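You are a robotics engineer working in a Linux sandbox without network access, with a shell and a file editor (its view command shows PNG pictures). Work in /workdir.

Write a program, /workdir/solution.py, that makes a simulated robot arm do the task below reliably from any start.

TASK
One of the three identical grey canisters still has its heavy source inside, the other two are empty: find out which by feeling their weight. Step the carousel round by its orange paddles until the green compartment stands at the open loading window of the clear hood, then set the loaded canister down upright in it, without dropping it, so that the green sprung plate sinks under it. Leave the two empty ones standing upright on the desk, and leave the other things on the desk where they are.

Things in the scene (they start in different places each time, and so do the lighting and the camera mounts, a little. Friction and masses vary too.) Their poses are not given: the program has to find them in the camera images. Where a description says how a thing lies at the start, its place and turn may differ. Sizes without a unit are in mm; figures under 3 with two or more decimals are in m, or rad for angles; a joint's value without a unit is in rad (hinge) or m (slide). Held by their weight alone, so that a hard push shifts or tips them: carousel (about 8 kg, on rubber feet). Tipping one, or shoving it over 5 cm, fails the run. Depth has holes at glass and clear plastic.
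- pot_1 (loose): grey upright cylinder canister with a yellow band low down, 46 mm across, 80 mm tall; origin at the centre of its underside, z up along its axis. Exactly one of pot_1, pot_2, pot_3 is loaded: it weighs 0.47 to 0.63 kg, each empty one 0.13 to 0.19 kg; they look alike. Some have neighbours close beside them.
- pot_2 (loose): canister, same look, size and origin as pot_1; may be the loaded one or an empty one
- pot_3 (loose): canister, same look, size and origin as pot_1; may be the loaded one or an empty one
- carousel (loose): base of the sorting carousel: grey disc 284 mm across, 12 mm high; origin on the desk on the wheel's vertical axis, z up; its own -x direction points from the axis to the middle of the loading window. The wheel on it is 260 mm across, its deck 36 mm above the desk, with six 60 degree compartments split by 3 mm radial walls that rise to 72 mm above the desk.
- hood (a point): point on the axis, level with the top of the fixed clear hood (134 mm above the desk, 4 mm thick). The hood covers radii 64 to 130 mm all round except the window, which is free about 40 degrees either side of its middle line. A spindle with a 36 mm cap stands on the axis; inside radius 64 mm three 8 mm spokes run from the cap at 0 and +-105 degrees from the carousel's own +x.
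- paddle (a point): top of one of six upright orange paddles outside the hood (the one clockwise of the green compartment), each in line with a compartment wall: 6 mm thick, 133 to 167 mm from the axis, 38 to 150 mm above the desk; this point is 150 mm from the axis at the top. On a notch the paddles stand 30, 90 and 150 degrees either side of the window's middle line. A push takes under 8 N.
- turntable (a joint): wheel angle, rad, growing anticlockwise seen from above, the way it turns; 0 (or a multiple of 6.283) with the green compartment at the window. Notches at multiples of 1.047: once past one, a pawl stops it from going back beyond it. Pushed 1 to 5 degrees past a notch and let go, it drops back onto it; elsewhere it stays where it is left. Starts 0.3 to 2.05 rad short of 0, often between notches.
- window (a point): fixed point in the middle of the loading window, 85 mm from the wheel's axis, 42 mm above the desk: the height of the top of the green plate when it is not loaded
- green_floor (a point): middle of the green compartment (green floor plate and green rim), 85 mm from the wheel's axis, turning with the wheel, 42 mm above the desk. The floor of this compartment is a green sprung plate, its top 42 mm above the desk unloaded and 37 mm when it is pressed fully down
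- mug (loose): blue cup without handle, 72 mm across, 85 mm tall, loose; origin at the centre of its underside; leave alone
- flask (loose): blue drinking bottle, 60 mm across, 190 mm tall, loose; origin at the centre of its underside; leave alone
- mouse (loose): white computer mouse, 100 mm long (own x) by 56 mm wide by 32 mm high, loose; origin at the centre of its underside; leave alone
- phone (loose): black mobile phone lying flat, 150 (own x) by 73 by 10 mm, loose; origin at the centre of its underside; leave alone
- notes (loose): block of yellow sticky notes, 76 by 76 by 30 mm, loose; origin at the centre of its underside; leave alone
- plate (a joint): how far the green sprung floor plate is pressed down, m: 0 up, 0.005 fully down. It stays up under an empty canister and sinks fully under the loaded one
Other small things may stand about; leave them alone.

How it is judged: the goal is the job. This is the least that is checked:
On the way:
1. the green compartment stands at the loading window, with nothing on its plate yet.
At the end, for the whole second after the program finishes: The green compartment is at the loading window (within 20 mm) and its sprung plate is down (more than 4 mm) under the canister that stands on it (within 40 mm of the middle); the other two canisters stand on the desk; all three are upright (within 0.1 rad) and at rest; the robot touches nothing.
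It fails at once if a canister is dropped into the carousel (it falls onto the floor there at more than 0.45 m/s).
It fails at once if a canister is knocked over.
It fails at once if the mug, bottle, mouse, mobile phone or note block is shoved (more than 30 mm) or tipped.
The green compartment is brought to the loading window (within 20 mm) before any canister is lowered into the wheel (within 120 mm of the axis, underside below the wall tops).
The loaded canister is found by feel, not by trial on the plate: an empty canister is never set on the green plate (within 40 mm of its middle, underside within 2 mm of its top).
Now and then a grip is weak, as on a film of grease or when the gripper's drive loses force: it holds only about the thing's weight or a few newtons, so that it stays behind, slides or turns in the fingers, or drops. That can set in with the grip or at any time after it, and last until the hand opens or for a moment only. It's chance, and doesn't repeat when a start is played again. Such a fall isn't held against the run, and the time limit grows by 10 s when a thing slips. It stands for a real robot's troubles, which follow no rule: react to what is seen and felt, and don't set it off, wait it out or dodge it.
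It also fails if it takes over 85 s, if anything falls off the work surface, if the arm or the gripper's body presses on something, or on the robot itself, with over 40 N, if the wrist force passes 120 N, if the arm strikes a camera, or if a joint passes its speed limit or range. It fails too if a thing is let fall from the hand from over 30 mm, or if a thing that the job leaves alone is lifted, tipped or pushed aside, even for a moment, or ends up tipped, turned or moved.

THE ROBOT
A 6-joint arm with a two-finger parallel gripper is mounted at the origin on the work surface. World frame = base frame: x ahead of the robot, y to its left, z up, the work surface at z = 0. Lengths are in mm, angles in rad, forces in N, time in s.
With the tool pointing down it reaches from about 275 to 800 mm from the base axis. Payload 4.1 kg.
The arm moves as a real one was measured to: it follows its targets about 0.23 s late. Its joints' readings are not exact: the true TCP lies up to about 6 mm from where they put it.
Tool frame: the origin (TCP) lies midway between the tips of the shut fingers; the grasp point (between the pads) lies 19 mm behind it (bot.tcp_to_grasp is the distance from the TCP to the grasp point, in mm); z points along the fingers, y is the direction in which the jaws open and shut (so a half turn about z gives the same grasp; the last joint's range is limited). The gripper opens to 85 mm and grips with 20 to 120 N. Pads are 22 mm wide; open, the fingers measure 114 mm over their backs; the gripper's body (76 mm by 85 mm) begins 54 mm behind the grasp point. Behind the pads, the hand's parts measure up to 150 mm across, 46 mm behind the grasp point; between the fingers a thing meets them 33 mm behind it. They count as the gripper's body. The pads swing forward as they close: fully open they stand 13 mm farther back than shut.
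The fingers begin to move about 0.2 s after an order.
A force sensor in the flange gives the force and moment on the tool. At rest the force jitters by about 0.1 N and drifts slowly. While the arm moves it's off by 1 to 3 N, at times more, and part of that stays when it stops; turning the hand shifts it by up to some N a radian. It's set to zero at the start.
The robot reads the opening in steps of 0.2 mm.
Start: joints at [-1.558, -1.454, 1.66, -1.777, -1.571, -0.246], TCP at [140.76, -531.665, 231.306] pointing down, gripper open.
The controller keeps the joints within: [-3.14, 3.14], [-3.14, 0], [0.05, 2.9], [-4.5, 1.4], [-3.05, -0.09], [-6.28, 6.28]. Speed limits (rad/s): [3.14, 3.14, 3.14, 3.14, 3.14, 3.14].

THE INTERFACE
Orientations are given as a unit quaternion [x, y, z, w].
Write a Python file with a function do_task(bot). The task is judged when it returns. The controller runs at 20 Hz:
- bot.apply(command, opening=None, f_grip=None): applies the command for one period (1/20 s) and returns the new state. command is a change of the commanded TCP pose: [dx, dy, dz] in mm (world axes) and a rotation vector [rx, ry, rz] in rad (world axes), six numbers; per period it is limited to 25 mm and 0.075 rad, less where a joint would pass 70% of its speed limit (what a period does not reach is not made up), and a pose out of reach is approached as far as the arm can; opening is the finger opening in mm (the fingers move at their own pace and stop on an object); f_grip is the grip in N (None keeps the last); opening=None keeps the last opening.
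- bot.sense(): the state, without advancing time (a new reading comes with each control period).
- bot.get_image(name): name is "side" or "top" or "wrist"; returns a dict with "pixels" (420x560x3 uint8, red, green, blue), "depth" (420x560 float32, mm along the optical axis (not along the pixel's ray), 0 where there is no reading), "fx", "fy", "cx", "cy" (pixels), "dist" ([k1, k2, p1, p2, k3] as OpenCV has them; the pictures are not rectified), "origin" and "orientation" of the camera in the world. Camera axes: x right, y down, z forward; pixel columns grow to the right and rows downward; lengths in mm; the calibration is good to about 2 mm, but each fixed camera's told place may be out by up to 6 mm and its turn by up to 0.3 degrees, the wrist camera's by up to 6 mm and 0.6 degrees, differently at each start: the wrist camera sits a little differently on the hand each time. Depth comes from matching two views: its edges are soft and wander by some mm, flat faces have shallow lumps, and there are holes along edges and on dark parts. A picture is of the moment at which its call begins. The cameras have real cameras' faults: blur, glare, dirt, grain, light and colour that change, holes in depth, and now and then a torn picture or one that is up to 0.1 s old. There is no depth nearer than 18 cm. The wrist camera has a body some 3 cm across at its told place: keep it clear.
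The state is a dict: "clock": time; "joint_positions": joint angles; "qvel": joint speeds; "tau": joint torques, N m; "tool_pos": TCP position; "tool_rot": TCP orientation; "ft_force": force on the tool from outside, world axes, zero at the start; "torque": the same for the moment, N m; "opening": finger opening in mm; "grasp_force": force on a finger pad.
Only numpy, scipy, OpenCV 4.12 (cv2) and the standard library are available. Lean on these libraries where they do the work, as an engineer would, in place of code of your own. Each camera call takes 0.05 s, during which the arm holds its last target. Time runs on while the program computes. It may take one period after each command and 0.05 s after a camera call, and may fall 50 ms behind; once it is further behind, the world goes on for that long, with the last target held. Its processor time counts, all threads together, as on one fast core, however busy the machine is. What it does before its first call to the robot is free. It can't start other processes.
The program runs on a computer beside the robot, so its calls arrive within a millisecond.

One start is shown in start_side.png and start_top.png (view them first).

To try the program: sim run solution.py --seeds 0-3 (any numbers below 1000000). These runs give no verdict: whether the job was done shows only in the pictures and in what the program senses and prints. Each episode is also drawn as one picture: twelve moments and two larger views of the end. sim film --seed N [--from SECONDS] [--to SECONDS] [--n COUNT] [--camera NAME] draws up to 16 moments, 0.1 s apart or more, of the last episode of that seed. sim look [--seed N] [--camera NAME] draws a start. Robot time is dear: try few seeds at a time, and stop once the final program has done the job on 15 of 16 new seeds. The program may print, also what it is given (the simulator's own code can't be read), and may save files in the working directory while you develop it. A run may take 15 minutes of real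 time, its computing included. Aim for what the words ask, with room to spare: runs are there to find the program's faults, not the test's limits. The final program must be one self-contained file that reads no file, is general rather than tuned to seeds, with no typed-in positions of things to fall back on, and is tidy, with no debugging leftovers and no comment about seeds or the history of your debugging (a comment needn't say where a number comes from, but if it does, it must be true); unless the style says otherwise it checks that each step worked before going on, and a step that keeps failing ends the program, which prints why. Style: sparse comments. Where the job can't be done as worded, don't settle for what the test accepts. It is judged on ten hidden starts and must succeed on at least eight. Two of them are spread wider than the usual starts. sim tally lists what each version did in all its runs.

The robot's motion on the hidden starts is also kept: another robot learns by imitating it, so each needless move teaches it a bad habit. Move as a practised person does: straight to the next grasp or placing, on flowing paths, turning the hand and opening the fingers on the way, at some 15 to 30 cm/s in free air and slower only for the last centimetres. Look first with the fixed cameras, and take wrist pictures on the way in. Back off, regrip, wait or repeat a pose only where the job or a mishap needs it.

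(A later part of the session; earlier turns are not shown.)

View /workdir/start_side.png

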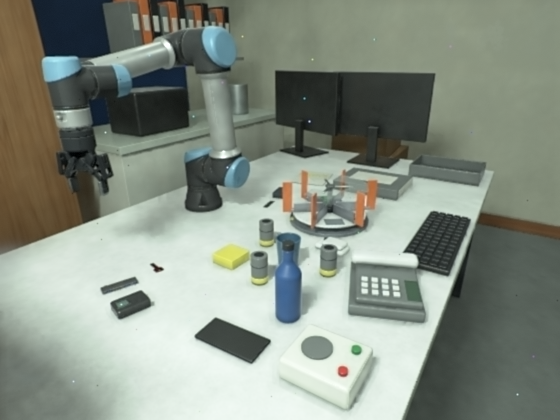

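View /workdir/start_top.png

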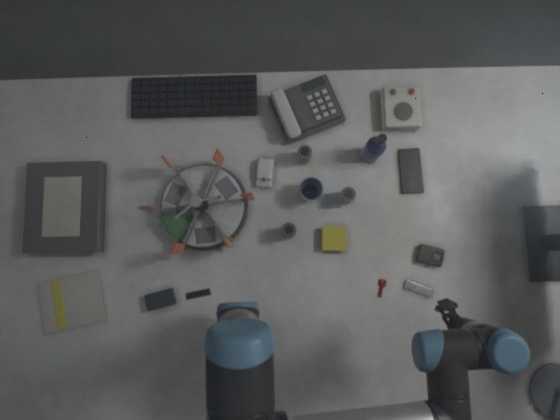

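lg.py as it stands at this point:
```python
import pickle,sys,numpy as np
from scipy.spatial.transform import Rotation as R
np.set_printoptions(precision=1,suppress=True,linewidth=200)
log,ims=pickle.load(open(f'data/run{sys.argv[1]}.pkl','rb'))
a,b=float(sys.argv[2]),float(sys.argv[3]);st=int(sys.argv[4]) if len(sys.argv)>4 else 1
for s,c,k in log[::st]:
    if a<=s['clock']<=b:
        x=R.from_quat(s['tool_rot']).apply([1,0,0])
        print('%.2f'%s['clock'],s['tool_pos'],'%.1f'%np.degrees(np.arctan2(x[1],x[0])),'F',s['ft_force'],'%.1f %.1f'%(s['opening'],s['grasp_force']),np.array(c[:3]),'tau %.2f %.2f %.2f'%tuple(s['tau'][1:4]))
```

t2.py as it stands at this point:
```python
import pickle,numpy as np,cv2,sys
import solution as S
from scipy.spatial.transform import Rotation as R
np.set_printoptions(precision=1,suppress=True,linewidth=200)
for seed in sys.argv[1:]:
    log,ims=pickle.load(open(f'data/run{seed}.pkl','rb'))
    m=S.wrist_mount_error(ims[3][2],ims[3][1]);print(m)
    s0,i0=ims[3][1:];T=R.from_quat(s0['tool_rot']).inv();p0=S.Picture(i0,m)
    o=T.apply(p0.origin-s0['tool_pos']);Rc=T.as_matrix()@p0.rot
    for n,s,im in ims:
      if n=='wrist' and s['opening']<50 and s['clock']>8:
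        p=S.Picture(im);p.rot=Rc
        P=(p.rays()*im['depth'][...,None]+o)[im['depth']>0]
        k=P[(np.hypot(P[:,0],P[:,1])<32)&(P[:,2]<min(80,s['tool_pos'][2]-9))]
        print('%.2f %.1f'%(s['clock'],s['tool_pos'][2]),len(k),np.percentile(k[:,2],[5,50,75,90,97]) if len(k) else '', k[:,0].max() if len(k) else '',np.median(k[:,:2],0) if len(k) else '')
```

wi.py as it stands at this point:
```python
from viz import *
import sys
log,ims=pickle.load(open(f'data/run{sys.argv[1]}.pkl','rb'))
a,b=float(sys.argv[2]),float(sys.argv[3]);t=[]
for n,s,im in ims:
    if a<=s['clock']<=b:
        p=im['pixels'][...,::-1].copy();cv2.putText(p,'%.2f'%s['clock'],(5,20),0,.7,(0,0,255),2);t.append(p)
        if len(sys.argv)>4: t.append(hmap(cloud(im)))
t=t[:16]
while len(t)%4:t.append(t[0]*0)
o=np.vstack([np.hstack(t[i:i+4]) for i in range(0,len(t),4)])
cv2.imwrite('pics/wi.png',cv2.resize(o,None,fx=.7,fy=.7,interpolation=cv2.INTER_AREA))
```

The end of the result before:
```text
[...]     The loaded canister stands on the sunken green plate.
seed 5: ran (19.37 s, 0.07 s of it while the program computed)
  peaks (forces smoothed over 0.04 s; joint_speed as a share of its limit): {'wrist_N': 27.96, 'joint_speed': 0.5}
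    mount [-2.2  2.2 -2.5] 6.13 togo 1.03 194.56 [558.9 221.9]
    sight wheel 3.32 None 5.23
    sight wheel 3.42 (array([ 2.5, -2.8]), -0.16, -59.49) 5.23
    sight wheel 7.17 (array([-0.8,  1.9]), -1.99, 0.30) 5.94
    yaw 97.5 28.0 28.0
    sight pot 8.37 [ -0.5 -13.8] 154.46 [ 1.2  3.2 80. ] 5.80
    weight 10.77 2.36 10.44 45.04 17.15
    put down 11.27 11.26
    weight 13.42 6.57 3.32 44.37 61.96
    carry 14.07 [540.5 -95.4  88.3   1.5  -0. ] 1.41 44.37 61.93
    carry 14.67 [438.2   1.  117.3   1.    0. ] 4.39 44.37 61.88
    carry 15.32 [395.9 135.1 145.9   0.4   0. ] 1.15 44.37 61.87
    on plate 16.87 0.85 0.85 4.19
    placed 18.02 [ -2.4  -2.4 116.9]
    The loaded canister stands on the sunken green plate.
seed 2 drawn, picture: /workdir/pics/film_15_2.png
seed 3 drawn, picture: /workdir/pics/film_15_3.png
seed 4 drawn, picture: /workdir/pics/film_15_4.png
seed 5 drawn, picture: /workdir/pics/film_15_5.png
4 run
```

```bash
cd /workdir; python3 lg.py 3 4.3 7 | cut -c1-80; echo; python3 lg.py 5 4.2 6.6 | cut -c1-80; echo;  python3 lg.py 5 9.5 11.4 | cut -c1-80; python3 lg.py 4 16.1 17.3 | cut -c1-80; python3 t2.py 3 5 | awk '$1>10'; python3 wi.py 3 24 26 d
```

View /workdir/pics/wi.png

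```text
4.33 [426.  218.9 151.5] -22.1 F [-1.5 -0.3 -1.2] 0.0 0.0 [-0.1 -0.3 -2.2] tau -
4.38 [425.9 218.9 146.2] -22.1 F [-1.5 -0.1 -0.2] 0.0 0.0 [-0.2 -0.6 -1.1] tau -
4.42 [425.8 218.9 141.7] -22.1 F [-1.5  0.6 -0.4] 0.0 0.0 [-0.3 -0.9  0. ] tau -
4.47 [425.7 218.7 138.3] -22.0 F [-1.6  0.9 -0. ] 0.0 0.0 [-0.4 -1.2  0. ] tau -
4.53 [425.5 218.3 135.7] -21.8 F [-1.6  0.4 -0.1] 0.0 0.0 [-0.5 -1.5  0. ] tau -
4.58 [425.2 217.7 133.8] -21.5 F [-1.7  0.8 -0.3] 0.0 0.0 [-0.6 -1.8  0. ] tau -
4.62 [424.9 216.8 132.6] -21.2 F [-1.9  1.3 -0.2] 0.0 0.0 [-0.7 -2.1  0. ] tau -
4.67 [424.4 215.7 131.8] -20.7 F [-1.8  0.7 -0.4] 0.0 0.0 [-0.9 -2.9  0. ] tau -
4.72 [423.9 214.3 131.2] -20.2 F [-1.4  1.1 -0.5] 0.0 0.0 [-1.  -3.7  0. ] tau -
4.78 [423.3 212.4 130.9] -19.4 F [-1.9  0.8 -1. ] 0.0 0.0 [-1.1 -4.6  0. ] tau -
4.83 [422.6 210.  130.6] -18.5 F [-1.9  1.6 -0.7] 0.0 0.0 [-1.1 -5.4  0. ] tau -
4.88 [421.8 207.1 130.5] -17.4 F [-1.4  1.9 -1.3] 0.0 0.0 [-1.1 -6.2  0. ] tau -
4.92 [420.9 203.5 130.4] -15.9 F [-1.9  1.9 -1.5] -0.0 0.5 [-1.  -7.1  0. ] tau 
4.97 [419.9 199.2 130.3] -14.3 F [-4.   3.5  0.1] -0.0 0.9 [-0.8 -7.9  0. ] tau 
5.03 [418.9 194.  130.3] -12.3 F [-2.4  2.9 -0.5] -0.0 1.0 [-0.4 -8.   0. ] tau 
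5.08 [418.  188.1 130.2] -10.1 F [-2.2  2.  -0.2] -0.0 1.0 [ 0. -8.  0.] tau -19
5.12 [417.3 181.6 130.2] -7.6 F [-3.4  2.3 -0.3] -0.0 1.0 [ 0.4 -8.   0. ] tau -
5.17 [416.8 174.6 130.2] -5.0 F [-4.1  1.6 -0.5] -0.0 1.0 [ 0.8 -7.9  0. ] tau -
5.22 [416.5 167.3 130.2] -2.3 F [-4.6  0.6 -0.1] -0.0 1.1 [ 1.3 -7.9  0. ] tau -
5.28 [416.6 159.8 130.2] 0.5 F [-4.5  2.  -0.8] -0.0 1.1 [ 1.7 -7.8  0. ] tau -1
5.33 [416.9 152.2 130.2] 3.4 F [-4.6  1.2 -0.1] -0.0 1.1 [ 1.9 -7.2  0. ] tau -1
5.38 [417.7 144.6 130.1] 6.3 F [-4.3  1.7  0.1] -0.0 1.1 [ 1.9 -6.4  0. ] tau -1
5.42 [418.7 137.1 130.1] 9.1 F [-5.   2.   0.5] -0.0 1.0 [ 1.8 -5.5  0. ] tau -1
5.47 [420.1 129.8 130.2] 11.9 F [-4.1  2.  -0.7] -0.0 1.0 [ 1.7 -4.7  0. ] tau -
5.53 [421.6 123.1 130.2] 14.5 F [-2.8  2.2 -0.6] -0.0 0.9 [ 1.6 -3.9  0. ] tau -
5.58 [423.2 116.9 130.2] 16.9 F [-1.2  1.9 -0.6] -0.0 0.9 [ 1.4 -3.1  0. ] tau -
5.62 [424.7 111.3 130.2] 19.1 F [-1.8  1.9 -0.2] -0.0 0.8 [ 1.1 -2.3  0. ] tau -
5.67 [426.2 106.4 130.2] 21.0 F [-1.7  1.6  0.5] -0.0 0.8 [ 1. -2.  0.] tau -17.
5.72 [427.6 102.2 130.2] 22.7 F [-2.7  1.4  1. ] -0.0 0.8 [ 1.1 -2.   0. ] tau -
5.78 [428.8  98.6 130.2] 24.1 F [-1.6  1.3 -0.7] -0.0 0.7 [ 1.1 -2.   0. ] tau -
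5.83 [430.   95.5 130.2] 25.4 F [-2.   1.8 -0.9] -0.0 0.7 [ 1.1 -2.   0. ] tau -
5.88 [431.2  92.8 130.2] 26.5 F [-3.   2.7 -1.1] -0.0 0.7 [ 1.1 -1.9  0. ] tau -
5.92 [432.3  90.3 130.2] 27.5 F [-3.5  2.5 -0.6] -0.0 0.7 [ 1.2 -1.9  0. ] tau -
5.97 [433.5  88.  130.2] 28.5 F [-2.5  1.2 -0.6] -0.0 0.3 [ 1.2 -1.9  0. ] tau -
6.03 [434.6  85.7 130.2] 29.4 F [-3.6 -0.1 -0.9] -0.0 0.0 [ 1.5 -2.3  0. ] tau -
6.08 [435.8  83.5 130.2] 30.3 F [-2.8 -0.6 -0.5] 0.0 0.0 [ 2.1 -2.9  0. ] tau -1
6.12 [437.   81.4 130.2] 31.3 F [-3.2 -0.9 -0.9] 0.0 0.0 [ 2.7 -3.5  0. ] tau -1
6.17 [438.4  79.2 130.1] 32.3 F [-8.8  4.4  1.9] -0.0 3.6 [ 3.3 -4.   0. ] tau -
6.22 [439.9  76.9 130. ] 33.5 F [-14.3   7.    4.8] -0.0 6.0 [ 4.  -4.5  0. ] ta
6.28 [441.8  74.2 129.9] 34.9 F [-18.6   8.6   8.1] -0.0 8.4 [ 4.7 -5.   0. ] ta
6.33 [444.2  70.9 129.9] 36.6 F [-6.1 -0.1  0.4] -0.0 1.7 [ 5.4 -5.4  0. ] tau -
6.38 [447.1  67.3 129.7] 38.5 F [-35.3  16.9  15.5] -0.0 16.3 [ 5.9 -5.4  0. ] t
6.42 [451.7  62.6 130. ] 40.6 F [-3.1 -1.8 -1. ] -0.0 0.1 [-7.9  8.3 -0.2] tau -
6.47 [455.8  58.3 130.3] 42.5 F [-2.3 -2.6 -0.3] -0.0 0.0 [-7.9  8.3 -0.2] tau -
6.53 [457.5  56.5 130.2] 43.3 F [-2.5 -1.9 -0.5] 0.0 0.0 [-5.1  5.3 -0.1] tau -2
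6.58 [456.7  57.3 130. ] 43.0 F [-2.3 -1.4 -0.2] 0.0 0.0 [0. 0. 0.] tau -24.46 -
6.62 [454.7  59.3 129.9] 42.1 F [-2.7 -0.1 -0.2] 0.0 0.0 [0. 0. 0.] tau -20.30 -
6.67 [452.7  61.5 129.9] 41.2 F [-3.  -0.5 -0.4] 0.0 0.0 [0. 0. 0.] tau -18.85 -
6.72 [451.1  63.2 129.9] 40.4 F [-2.5 -0.5 -0.8] 0.0 0.0 [0. 0. 0.] tau -18.48 -
6.78 [449.8  64.5 129.8] 39.8 F [-2.6 -0.8 -0.3] 0.0 0.0 [0. 0. 0.] tau -18.60 -
6.83 [448.9  65.4 129.8] 39.4 F [-3.2 -1.3 -1.1] 0.0 0.0 [0. 0. 0.] tau -18.71 -
6.88 [448.3  66.  129.8] 39.1 F [-3.  -1.2 -0.7] 0.0 0.0 [0. 0. 0.] tau -18.97 -
6.92 [447.9  66.4 129.8] 38.9 F [-2.8 -1.  -0.7] 0.0 0.0 [-0.5  0.6  0.9] tau -1
6.97 [447.6  66.8 129.8] 38.7 F [-2.8 -1.1 -0.7] 0.0 0.0 [-0.9  1.1  1.9] tau -1

4.22 [432.4 135.2 147.3] 33.0 F [-1.1 -5.5 -0.1] 0.0 0.0 [ 0.4 -0.5 -1.1] tau -2
4.28 [432.4 135.1 142.8] 33.0 F [-2.1 -5.1 -0. ] 0.0 0.0 [ 0.5 -0.8  0. ] tau -2
4.33 [432.5 134.9 139.3] 33.1 F [-1.1 -5.3  0.5] 0.0 0.0 [ 0.7 -1.1  0. ] tau -2
4.38 [432.7 134.6 136.7] 33.3 F [-0.8 -6.1  0.3] 0.0 0.0 [ 0.9 -1.3  0. ] tau -2
4.42 [433.1 134.  135. ] 33.5 F [-0.5 -5.4  0.6] 0.0 0.0 [ 1.1 -1.6  0. ] tau -1
4.47 [433.6 133.2 133.7] 33.9 F [-1.7 -4.3  0.2] 0.0 0.0 [ 1.3 -1.8  0. ] tau -1
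4.53 [434.3 132.2 132.9] 34.3 F [-1.9 -5.7  0.5] 0.0 0.0 [ 1.4 -1.8  0. ] tau -1
4.58 [435.2 131.  132.3] 34.9 F [-1.2 -5.3  0.7] 0.0 0.0 [ 1.4 -1.8  0. ] tau -1
4.62 [436.2 129.6 131.9] 35.5 F [-0.6 -4.7  0.2] 0.0 0.0 [ 1.4 -1.8  0. ] tau -1
4.67 [437.3 128.1 131.7] 36.2 F [-1.1 -5.2 -0.2] 0.0 0.0 [ 1.4 -1.8  0. ] tau -1
4.72 [438.5 126.5 131.5] 37.0 F [-1.4 -5.6  0.1] 0.0 0.0 [ 2.  -2.3  0. ] tau -1
4.78 [439.8 124.8 131.4] 37.8 F [-2.3 -5.5  0.1] 0.0 0.0 [ 2.6 -2.8  0. ] tau -1
4.83 [441.3 123.  131.3] 38.7 F [-5.4 -2.7  0.8] -0.0 2.0 [ 3.3 -3.3  0. ] tau -
4.88 [442.8 121.1 131.2] 39.8 F [-11.2  -0.6   5.1] -0.0 4.6 [ 4.  -3.8  0. ] ta
4.92 [444.8 118.9 131.1] 41.0 F [-15.4   0.9   7.3] -0.0 6.9 [ 4.8 -4.2  0. ] ta
4.97 [447.2 116.3 131.1] 42.5 F [-22.2   1.5  11.3] -0.0 9.7 [ 5.6 -4.5  0. ] ta
5.03 [450.  113.3 131. ] 44.2 F [-18.   -0.6   9.1] -0.0 7.3 [ 6.4 -4.8  0. ] ta
5.08 [454.6 109.4 131.2] 46.2 F [-0.9 -5.2 -0.2] -0.0 0.0 [ 6.7 -4.5  0. ] tau -
5.12 [459.8 105.3 131.4] 48.4 F [-3.4 -4.8  0.3] -0.0 1.2 [ 6.9 -4.2  0. ] tau -
5.17 [465.  101.1 131.4] 50.9 F [-3.1 -6.9  1.7] -0.0 1.0 [ 7.1 -3.8  0. ] tau -
5.22 [470.7  96.9 131.4] 53.5 F [-3.8 -7.2  1.3] -0.0 1.1 [ 7.3 -3.4  0. ] tau -
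5.28 [476.8  92.8 131.4] 56.3 F [-3.5 -7.3  0.5] -0.0 1.1 [ 7.5 -3.   0. ] tau -
5.33 [483.3  88.9 131.4] 59.1 F [-2.2 -6.8  0.4] -0.0 1.1 [ 7.6 -2.7  0. ] tau -
5.38 [490.   85.1 131.4] 62.0 F [-3.7 -6.7  0. ] -0.0 1.1 [ 7.7 -2.2  0. ] tau -
5.42 [497.1  81.7 131.5] 64.9 F [-3.4 -7.3 -0.2] -0.0 1.1 [ 7.8 -1.8  0. ] tau -
5.47 [504.3  78.6 131.5] 67.9 F [-1.8 -7.  -0.5] -0.0 1.1 [ 7.9 -1.4  0. ] tau -
5.53 [511.7  75.9 131.5] 70.9 F [-1.5 -6.3  0.3] -0.0 1.0 [ 7.1 -1.   0. ] tau -
5.58 [519.2  73.6 131.6] 73.8 F [-0.1 -5.9  0.2] -0.0 1.0 [ 6.3 -0.7  0. ] tau -
5.62 [526.6  71.6 131.6] 76.7 F [-1.3 -5.  -0. ] -0.0 1.0 [ 5.5 -0.4  0. ] tau -
5.67 [533.8  70.  131.6] 79.5 F [-0.7 -6.2 -0.3] -0.0 0.9 [ 4.7 -0.2  0. ] tau -
5.72 [540.5  68.6 131.5] 82.0 F [-0.1 -3.5  0.9] -0.0 0.9 [ 3.9 -0.   0. ] tau -
5.78 [546.6  67.6 131.5] 84.4 F [-0.5 -4.9  1.2] -0.0 0.9 [3.  0.1 0. ] tau -31.
5.83 [552.2  66.9 131.4] 86.5 F [-0.6 -6.1  2.1] -0.0 0.8 [2.3 0.1 0. ] tau -32.
5.88 [557.   66.4 131.3] 88.3 F [-0.9 -6.3  1.1] -0.0 0.8 [2.3 0.2 0. ] tau -32.
5.92 [561.1  66.1 131.3] 89.9 F [-0.7 -6.2  0.3] -0.0 0.8 [2.3 0.2 0. ] tau -32.
5.97 [564.8  65.9 131.3] 91.2 F [-0.1 -6.   0.4] -0.0 0.7 [2.3 0.2 0. ] tau -32.
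6.03 [567.9  65.8 131.2] 92.4 F [-0.3 -6.2 -0.1] -0.0 0.7 [2.3 0.3 0. ] tau -32.
6.08 [570.8  65.9 131.2] 93.5 F [-0.2 -6.5  0.7] -0.0 0.7 [2.3 0.3 0. ] tau -32.
6.12 [573.5  66.  131.2] 94.5 F [-0.1 -5.4 -0. ] -0.0 0.7 [1.9 0.3 0. ] tau -32.
6.17 [576.1  66.1 131.2] 95.5 F [ 1.8 -7.5 -0.1] -0.0 0.0 [1.6 0.2 0. ] tau -33.
6.22 [578.5  66.2 131.3] 96.4 F [ 1.4 -7.  -0. ] 0.0 0.0 [1.3 0.2 0. ] tau -33.7
6.28 [580.6  66.4 131.3] 97.2 F [ 1.4 -6.5 -0.4] 0.0 0.0 [1.  0.2 0. ] tau -33.9
6.33 [582.6  66.6 131.3] 97.9 F [ 0.9 -6.8  0.2] 0.0 0.0 [0.6 0.1 0. ] tau -34.3
6.38 [584.1  66.8 131.2] 98.5 F [-1.  -7.2  0.9] -0.0 1.4 [0.3 0.1 0. ] tau -34.
6.42 [585.3  67.  131.2] 99.0 F [-4.  -7.4  2.3] -0.0 3.0 [0. 0. 0.] tau -33.22 
6.47 [586.2  67.1 131.2] 99.4 F [-4.  -7.8  2.9] -0.0 3.2 [0. 0. 0.] tau -33.05 
6.53 [587.   67.2 131.2] 99.7 F [-4.6 -7.7  3. ] -0.0 3.5 [0. 0. 0.] tau -32.93 
6.58 [587.6  67.3 131.2] 99.9 F [-1.4 -7.1  1.9] -0.0 1.7 [0. 0. 0.] tau -33.45 

9.53 [ 579.3 -124.9   54.5] 97.5 F [ 2.  -7.4  0.1] 70.0 0.0 [0. 0. 0.] tau -36.
9.57 [ 579.3 -124.9   53.9] 97.5 F [ 1.9 -7.1  0.3] 70.0 0.0 [0. 0. 0.] tau -36.
9.62 [ 579.3 -124.9   53.5] 97.5 F [ 2.3 -6.8  0.5] 70.0 0.0 [0. 0. 0.] tau -36.
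9.68 [ 579.3 -124.9   53.3] 97.5 F [ 2.2 -6.6  0.6] 70.0 0.0 [0. 0. 0.] tau -36.
9.72 [ 579.3 -124.9   53.1] 97.5 F [ 2.5 -6.7  0.3] 64.2 0.0 [0. 0. 0.] tau -36.
9.78 [ 579.3 -124.9   53. ] 97.5 F [ 2.1 -6.9  0.5] 57.1 0.0 [0. 0. 0.] tau -36.
9.82 [ 579.3 -124.9   52.9] 97.5 F [ 2.1 -6.6  0.6] 49.5 0.0 [0. 0. 0.] tau -36.
9.88 [ 579.5 -125.1   53.3] 97.5 F [ 0.8 -6.5  4.5] 44.4 61.5 [0. 0. 0.] tau -27
9.93 [ 579.5 -125.1   53.3] 97.5 F [ 0.4 -6.7  6.2] 44.4 61.3 [0. 0. 0.] tau -32
10.03 [ 579.5 -125.1   53.2] 97.5 F [ 0.1 -6.7  6.3] 44.4 61.3 [0.  0.  1.7] tau
10.07 [ 579.5 -125.    53.3] 97.5 F [ 2.6 -7.6  1.2] 44.4 61.3 [0.  0.  1.7] tau
10.12 [ 579.3 -124.9   53.4] 97.5 F [ 2.7 -7.3 -2. ] 45.3 26.1 [0.  0.  1.7] tau
10.18 [ 579.3 -124.9   54. ] 97.5 F [ 2.2 -7.1 -0.3] 45.5 12.6 [0.  0.  1.7] tau
10.22 [ 579.3 -124.9   55. ] 97.5 F [ 2.4 -6.7 -1. ] 45.3 6.2 [0.  0.  1.7] tau 
10.28 [ 579.3 -124.9   56.3] 97.5 F [ 2.3 -7.2 -1.7] 45.3 8.2 [0.  0.  1.7] tau 
10.32 [ 579.3 -124.9   57.7] 97.5 F [ 2.7 -6.8 -1.4] 45.3 14.0 [0.  0.  1.7] tau
10.38 [ 579.3 -124.9   59.1] 97.5 F [ 2.2 -7.1 -1.8] 45.0 16.6 [0. 0. 0.] tau -3
10.43 [ 579.3 -124.9   60.6] 97.5 F [ 1.9 -6.2 -1.9] 45.0 17.1 [0. 0. 0.] tau -3
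10.47 [ 579.3 -124.9   61.8] 97.5 F [ 2.2 -6.6 -1.7] 45.0 17.1 [0. 0. 0.] tau -3
10.53 [ 579.3 -124.9   62.7] 97.5 F [ 1.5 -6.7 -1.8] 45.0 17.1 [0. 0. 0.] tau -3
10.57 [ 579.3 -124.9   63.4] 97.5 F [ 2.  -7.1 -2.1] 45.0 17.2 [0. 0. 0.] tau -3
10.62 [ 579.3 -124.9   63.8] 97.5 F [ 2.1 -6.8 -2.2] 45.0 17.2 [0. 0. 0.] tau -3
10.68 [ 579.3 -124.9   64.1] 97.5 F [ 1.9 -7.1 -1.7] 45.0 17.2 [0. 0. 0.] tau -3
10.72 [ 579.3 -124.9   64.3] 97.5 F [ 2.3 -7.3 -1.7] 45.0 17.2 [0. 0. 0.] tau -3
10.78 [ 579.3 -124.9   64.4] 97.5 F [ 2.  -7.4 -1.6] 45.0 17.2 [0. 0. 0.] tau -3
10.88 [ 579.3 -124.9   64.6] 97.5 F [ 2.1 -7.1 -1.6] 45.0 17.2 [ 0.   0.  -0.3] 
10.93 [ 579.3 -124.9   64.6] 97.5 F [ 1.7 -7.3 -1.3] 45.0 17.2 [ 0.   0.  -0.7] 
10.97 [ 579.3 -124.9   64.6] 97.5 F [ 1.3 -6.6  0.8] 45.0 17.4 [ 0.  0. -1.] tau
11.03 [ 579.3 -125.    64.4] 97.5 F [ 1.  -6.7  2. ] 45.0 17.5 [-0.  -0.   1.3] 
11.07 [ 579.3 -125.    64.2] 97.5 F [ 1.5 -6.9  1.7] 45.0 17.7 [0. 0. 0.] tau -3
11.12 [ 579.3 -125.    64.1] 97.5 F [ 1.4 -7.1  1.3] 45.0 17.8 [0. 0. 0.] tau -3
11.18 [ 579.3 -125.    64.1] 97.5 F [ 1.2 -7.   1.4] 45.0 17.8 [0. 0. 0.] tau -3
11.22 [ 579.3 -125.    64.1] 97.5 F [ 1.7 -7.1  0.9] 45.0 17.7 [0. 0. 0.] tau -3
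11.28 [ 579.3 -125.    64.1] 97.5 F [ 2.3 -7.2  0.7] 45.0 17.7 [0. 0. 0.] tau -3
11.32 [ 579.3 -125.    64.1] 97.5 F [ 2.  -7.2  0.5] 45.0 17.7 [0. 0. 0.] tau -3
11.38 [ 579.3 -125.    64.1] 97.5 F [ 2.  -7.2  0.2] 45.0 17.7 [0. 0. 0.] tau -3
16.13 [432.1 -75.7  51.1] 90.0 F [7.7 3.9 0.3] 70.0 0.0 [0. 0. 0.] tau -21.10 -1
16.18 [432.1 -75.7  50.8] 90.0 F [7.3 4.2 0.4] 70.0 0.0 [0. 0. 0.] tau -21.03 -1
16.23 [432.1 -75.7  50.7] 90.0 F [7.  3.9 0.1] 64.2 0.0 [0. 0. 0.] tau -20.94 -1
16.28 [432.1 -75.7  50.5] 90.0 F [7.4 3.8 0.1] 57.1 0.0 [0. 0. 0.] tau -20.87 -1
16.33 [432.1 -75.7  50.5] 90.0 F [7.4 3.6 0.1] 49.5 0.0 [0. 0. 0.] tau -20.87 -1
16.38 [432.4 -75.9  50.7] 90.0 F [4.9 5.2 8.9] 44.6 60.0 [0. 0. 0.] tau -12.60 -
16.43 [432.4 -75.9  50.8] 90.0 F [5.6 4.3 8.3] 44.6 60.0 [0. 0. 0.] tau -17.60 -
16.53 [432.4 -75.9  50.8] 90.0 F [5.4 4.4 8.8] 44.6 60.0 [0.  0.  1.7] tau -17.5
16.58 [432.4 -75.8  50.8] 90.0 F [8.9 3.1 0.7] 44.4 60.7 [0.  0.  1.7] tau -20.9
16.63 [432.2 -75.7  51. ] 90.0 F [ 8.5  3.7 -0.4] 44.4 56.4 [0.  0.  1.7] tau -2
16.68 [432.1 -75.7  51.6] 90.0 F [ 8.5  3.4 -2.5] 44.8 40.1 [0.  0.  1.7] tau -2
16.73 [432.  -75.6  52.5] 90.0 F [ 8.2  4.  -2.8] 44.8 33.6 [0.  0.  1.7] tau -2
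16.78 [432.  -75.6  53.7] 90.0 F [ 8.1  3.5 -2.5] 44.8 32.2 [0.  0.  1.7] tau -2
16.83 [432.  -75.6  55.1] 90.0 F [ 7.5  3.9 -2.3] 44.8 30.8 [0.  0.  1.7] tau -2
16.88 [432.  -75.6  56.6] 90.0 F [ 7.3  4.3 -2.6] 44.8 29.3 [0. 0. 0.] tau -21.4
16.93 [432.  -75.6  58.1] 90.0 F [ 7.7  3.9 -1.7] 44.8 27.9 [0. 0. 0.] tau -20.5
16.98 [432.  -75.7  59.3] 90.0 F [ 7.1  3.8 -1.7] 44.8 26.7 [0. 0. 0.] tau -20.3
17.03 [432.  -75.7  60.2] 90.0 F [ 8.   4.1 -1.9] 44.8 25.9 [0. 0. 0.] tau -20.4
17.08 [432.  -75.7  60.9] 90.0 F [ 7.5  4.5 -2. ] 44.8 25.3 [0. 0. 0.] tau -20.5
17.13 [432.  -75.7  61.3] 90.0 F [ 7.2  3.8 -2.3] 44.8 29.2 [0. 0. 0.] tau -20.8
17.18 [432.  -75.6  61.6] 90.0 F [ 7.1  4.1 -2.5] 44.6 32.0 [0. 0. 0.] tau -20.9
17.23 [432.  -75.6  61.8] 90.0 F [ 7.6  3.7 -2.6] 44.6 32.5 [0. 0. 0.] tau -21.0
17.28 [432.  -75.6  61.9] 90.0 F [ 7.6  4.  -2.4] 44.6 32.6 [0. 0. 0.] tau -21.0
[-0.6 -2.9  1.3]
11.12 177.5 138 [33.6 45.6 58.9 73.2 75.8] 23.91328047871771 [ 8.7 21.5]
13.88 52.6 291 [32.8 36.7 39.5 42.  43.2] 23.520938864948178 [20.3  9.4]
14.72 63.8 341 [32.8 37.9 41.9 47.3 52.8] 23.566894522907162 [20.2  9.3]
18.23 52.1 317 [32.5 36.5 38.8 41.  42.1] 22.767925254108334 [19.3  9.9]
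19.07 63.3 373 [32.1 36.9 41.  46.9 52.5] 22.863590232135678 [19.3  9.8]
23.12 52.9 321 [32.1 36.4 39.3 42.1 43.3] 22.754341117145444 [19.1 10. ]
24.07 63.7 385 [32.6 37.7 41.2 48.  53.8] 22.430145255329037 [19.  10.3]
24.73 118.6 332 [32.9 36.9 40.9 51.6 66.3] 22.732391349079037 [19.   9.4]
25.38 160.5 885 [33.6 75.2 76.  76.5 77.2] 31.609985343219662 [ 19.7 -10.8]
28.02 52.7 356 [31.9 36.4 39.1 41.5 42.8] 22.476219168903256 [19.3  9.8]
28.93 63.9 412 [32.3 37.5 41.2 46.3 52.4] 22.255527487995053 [19.   9.9]
29.57 90.7 400 [32.5 37.7 41.5 51.  68.2] 22.291431418659116 [18.9  9.1]
30.23 129.2 384 [32.2 37.3 41.  48.3 57.9] 22.31436919331732 [18.8  9.6]
[-2.2  2.2 -2.5]
10.78 64.4 714 [29.8 39.  44.3 49.6 53.6] 21.97634651337195 [19.3  7.7]
12.53 53.2 444 [27.8 33.2 37.7 40.7 43.4] 22.304391404729373 [18.8  9.8]
13.43 64.1 457 [27.9 35.2 40.1 47.4 53.5] 21.965165635686404 [19.3  8.2]
14.07 88.3 511 [28.2 34.8 39.7 57.5 75.9] 22.097783586125857 [18.5  8.9]
14.68 117.3 426 [28.3 35.1 39.3 45.2 64.4] 22.144635697942263 [19.4  7.1]
15.32 145.9 397 [28.1 33.7 37.5 41.9 51.6] 22.03227378998328 [19.4  7.9]
```

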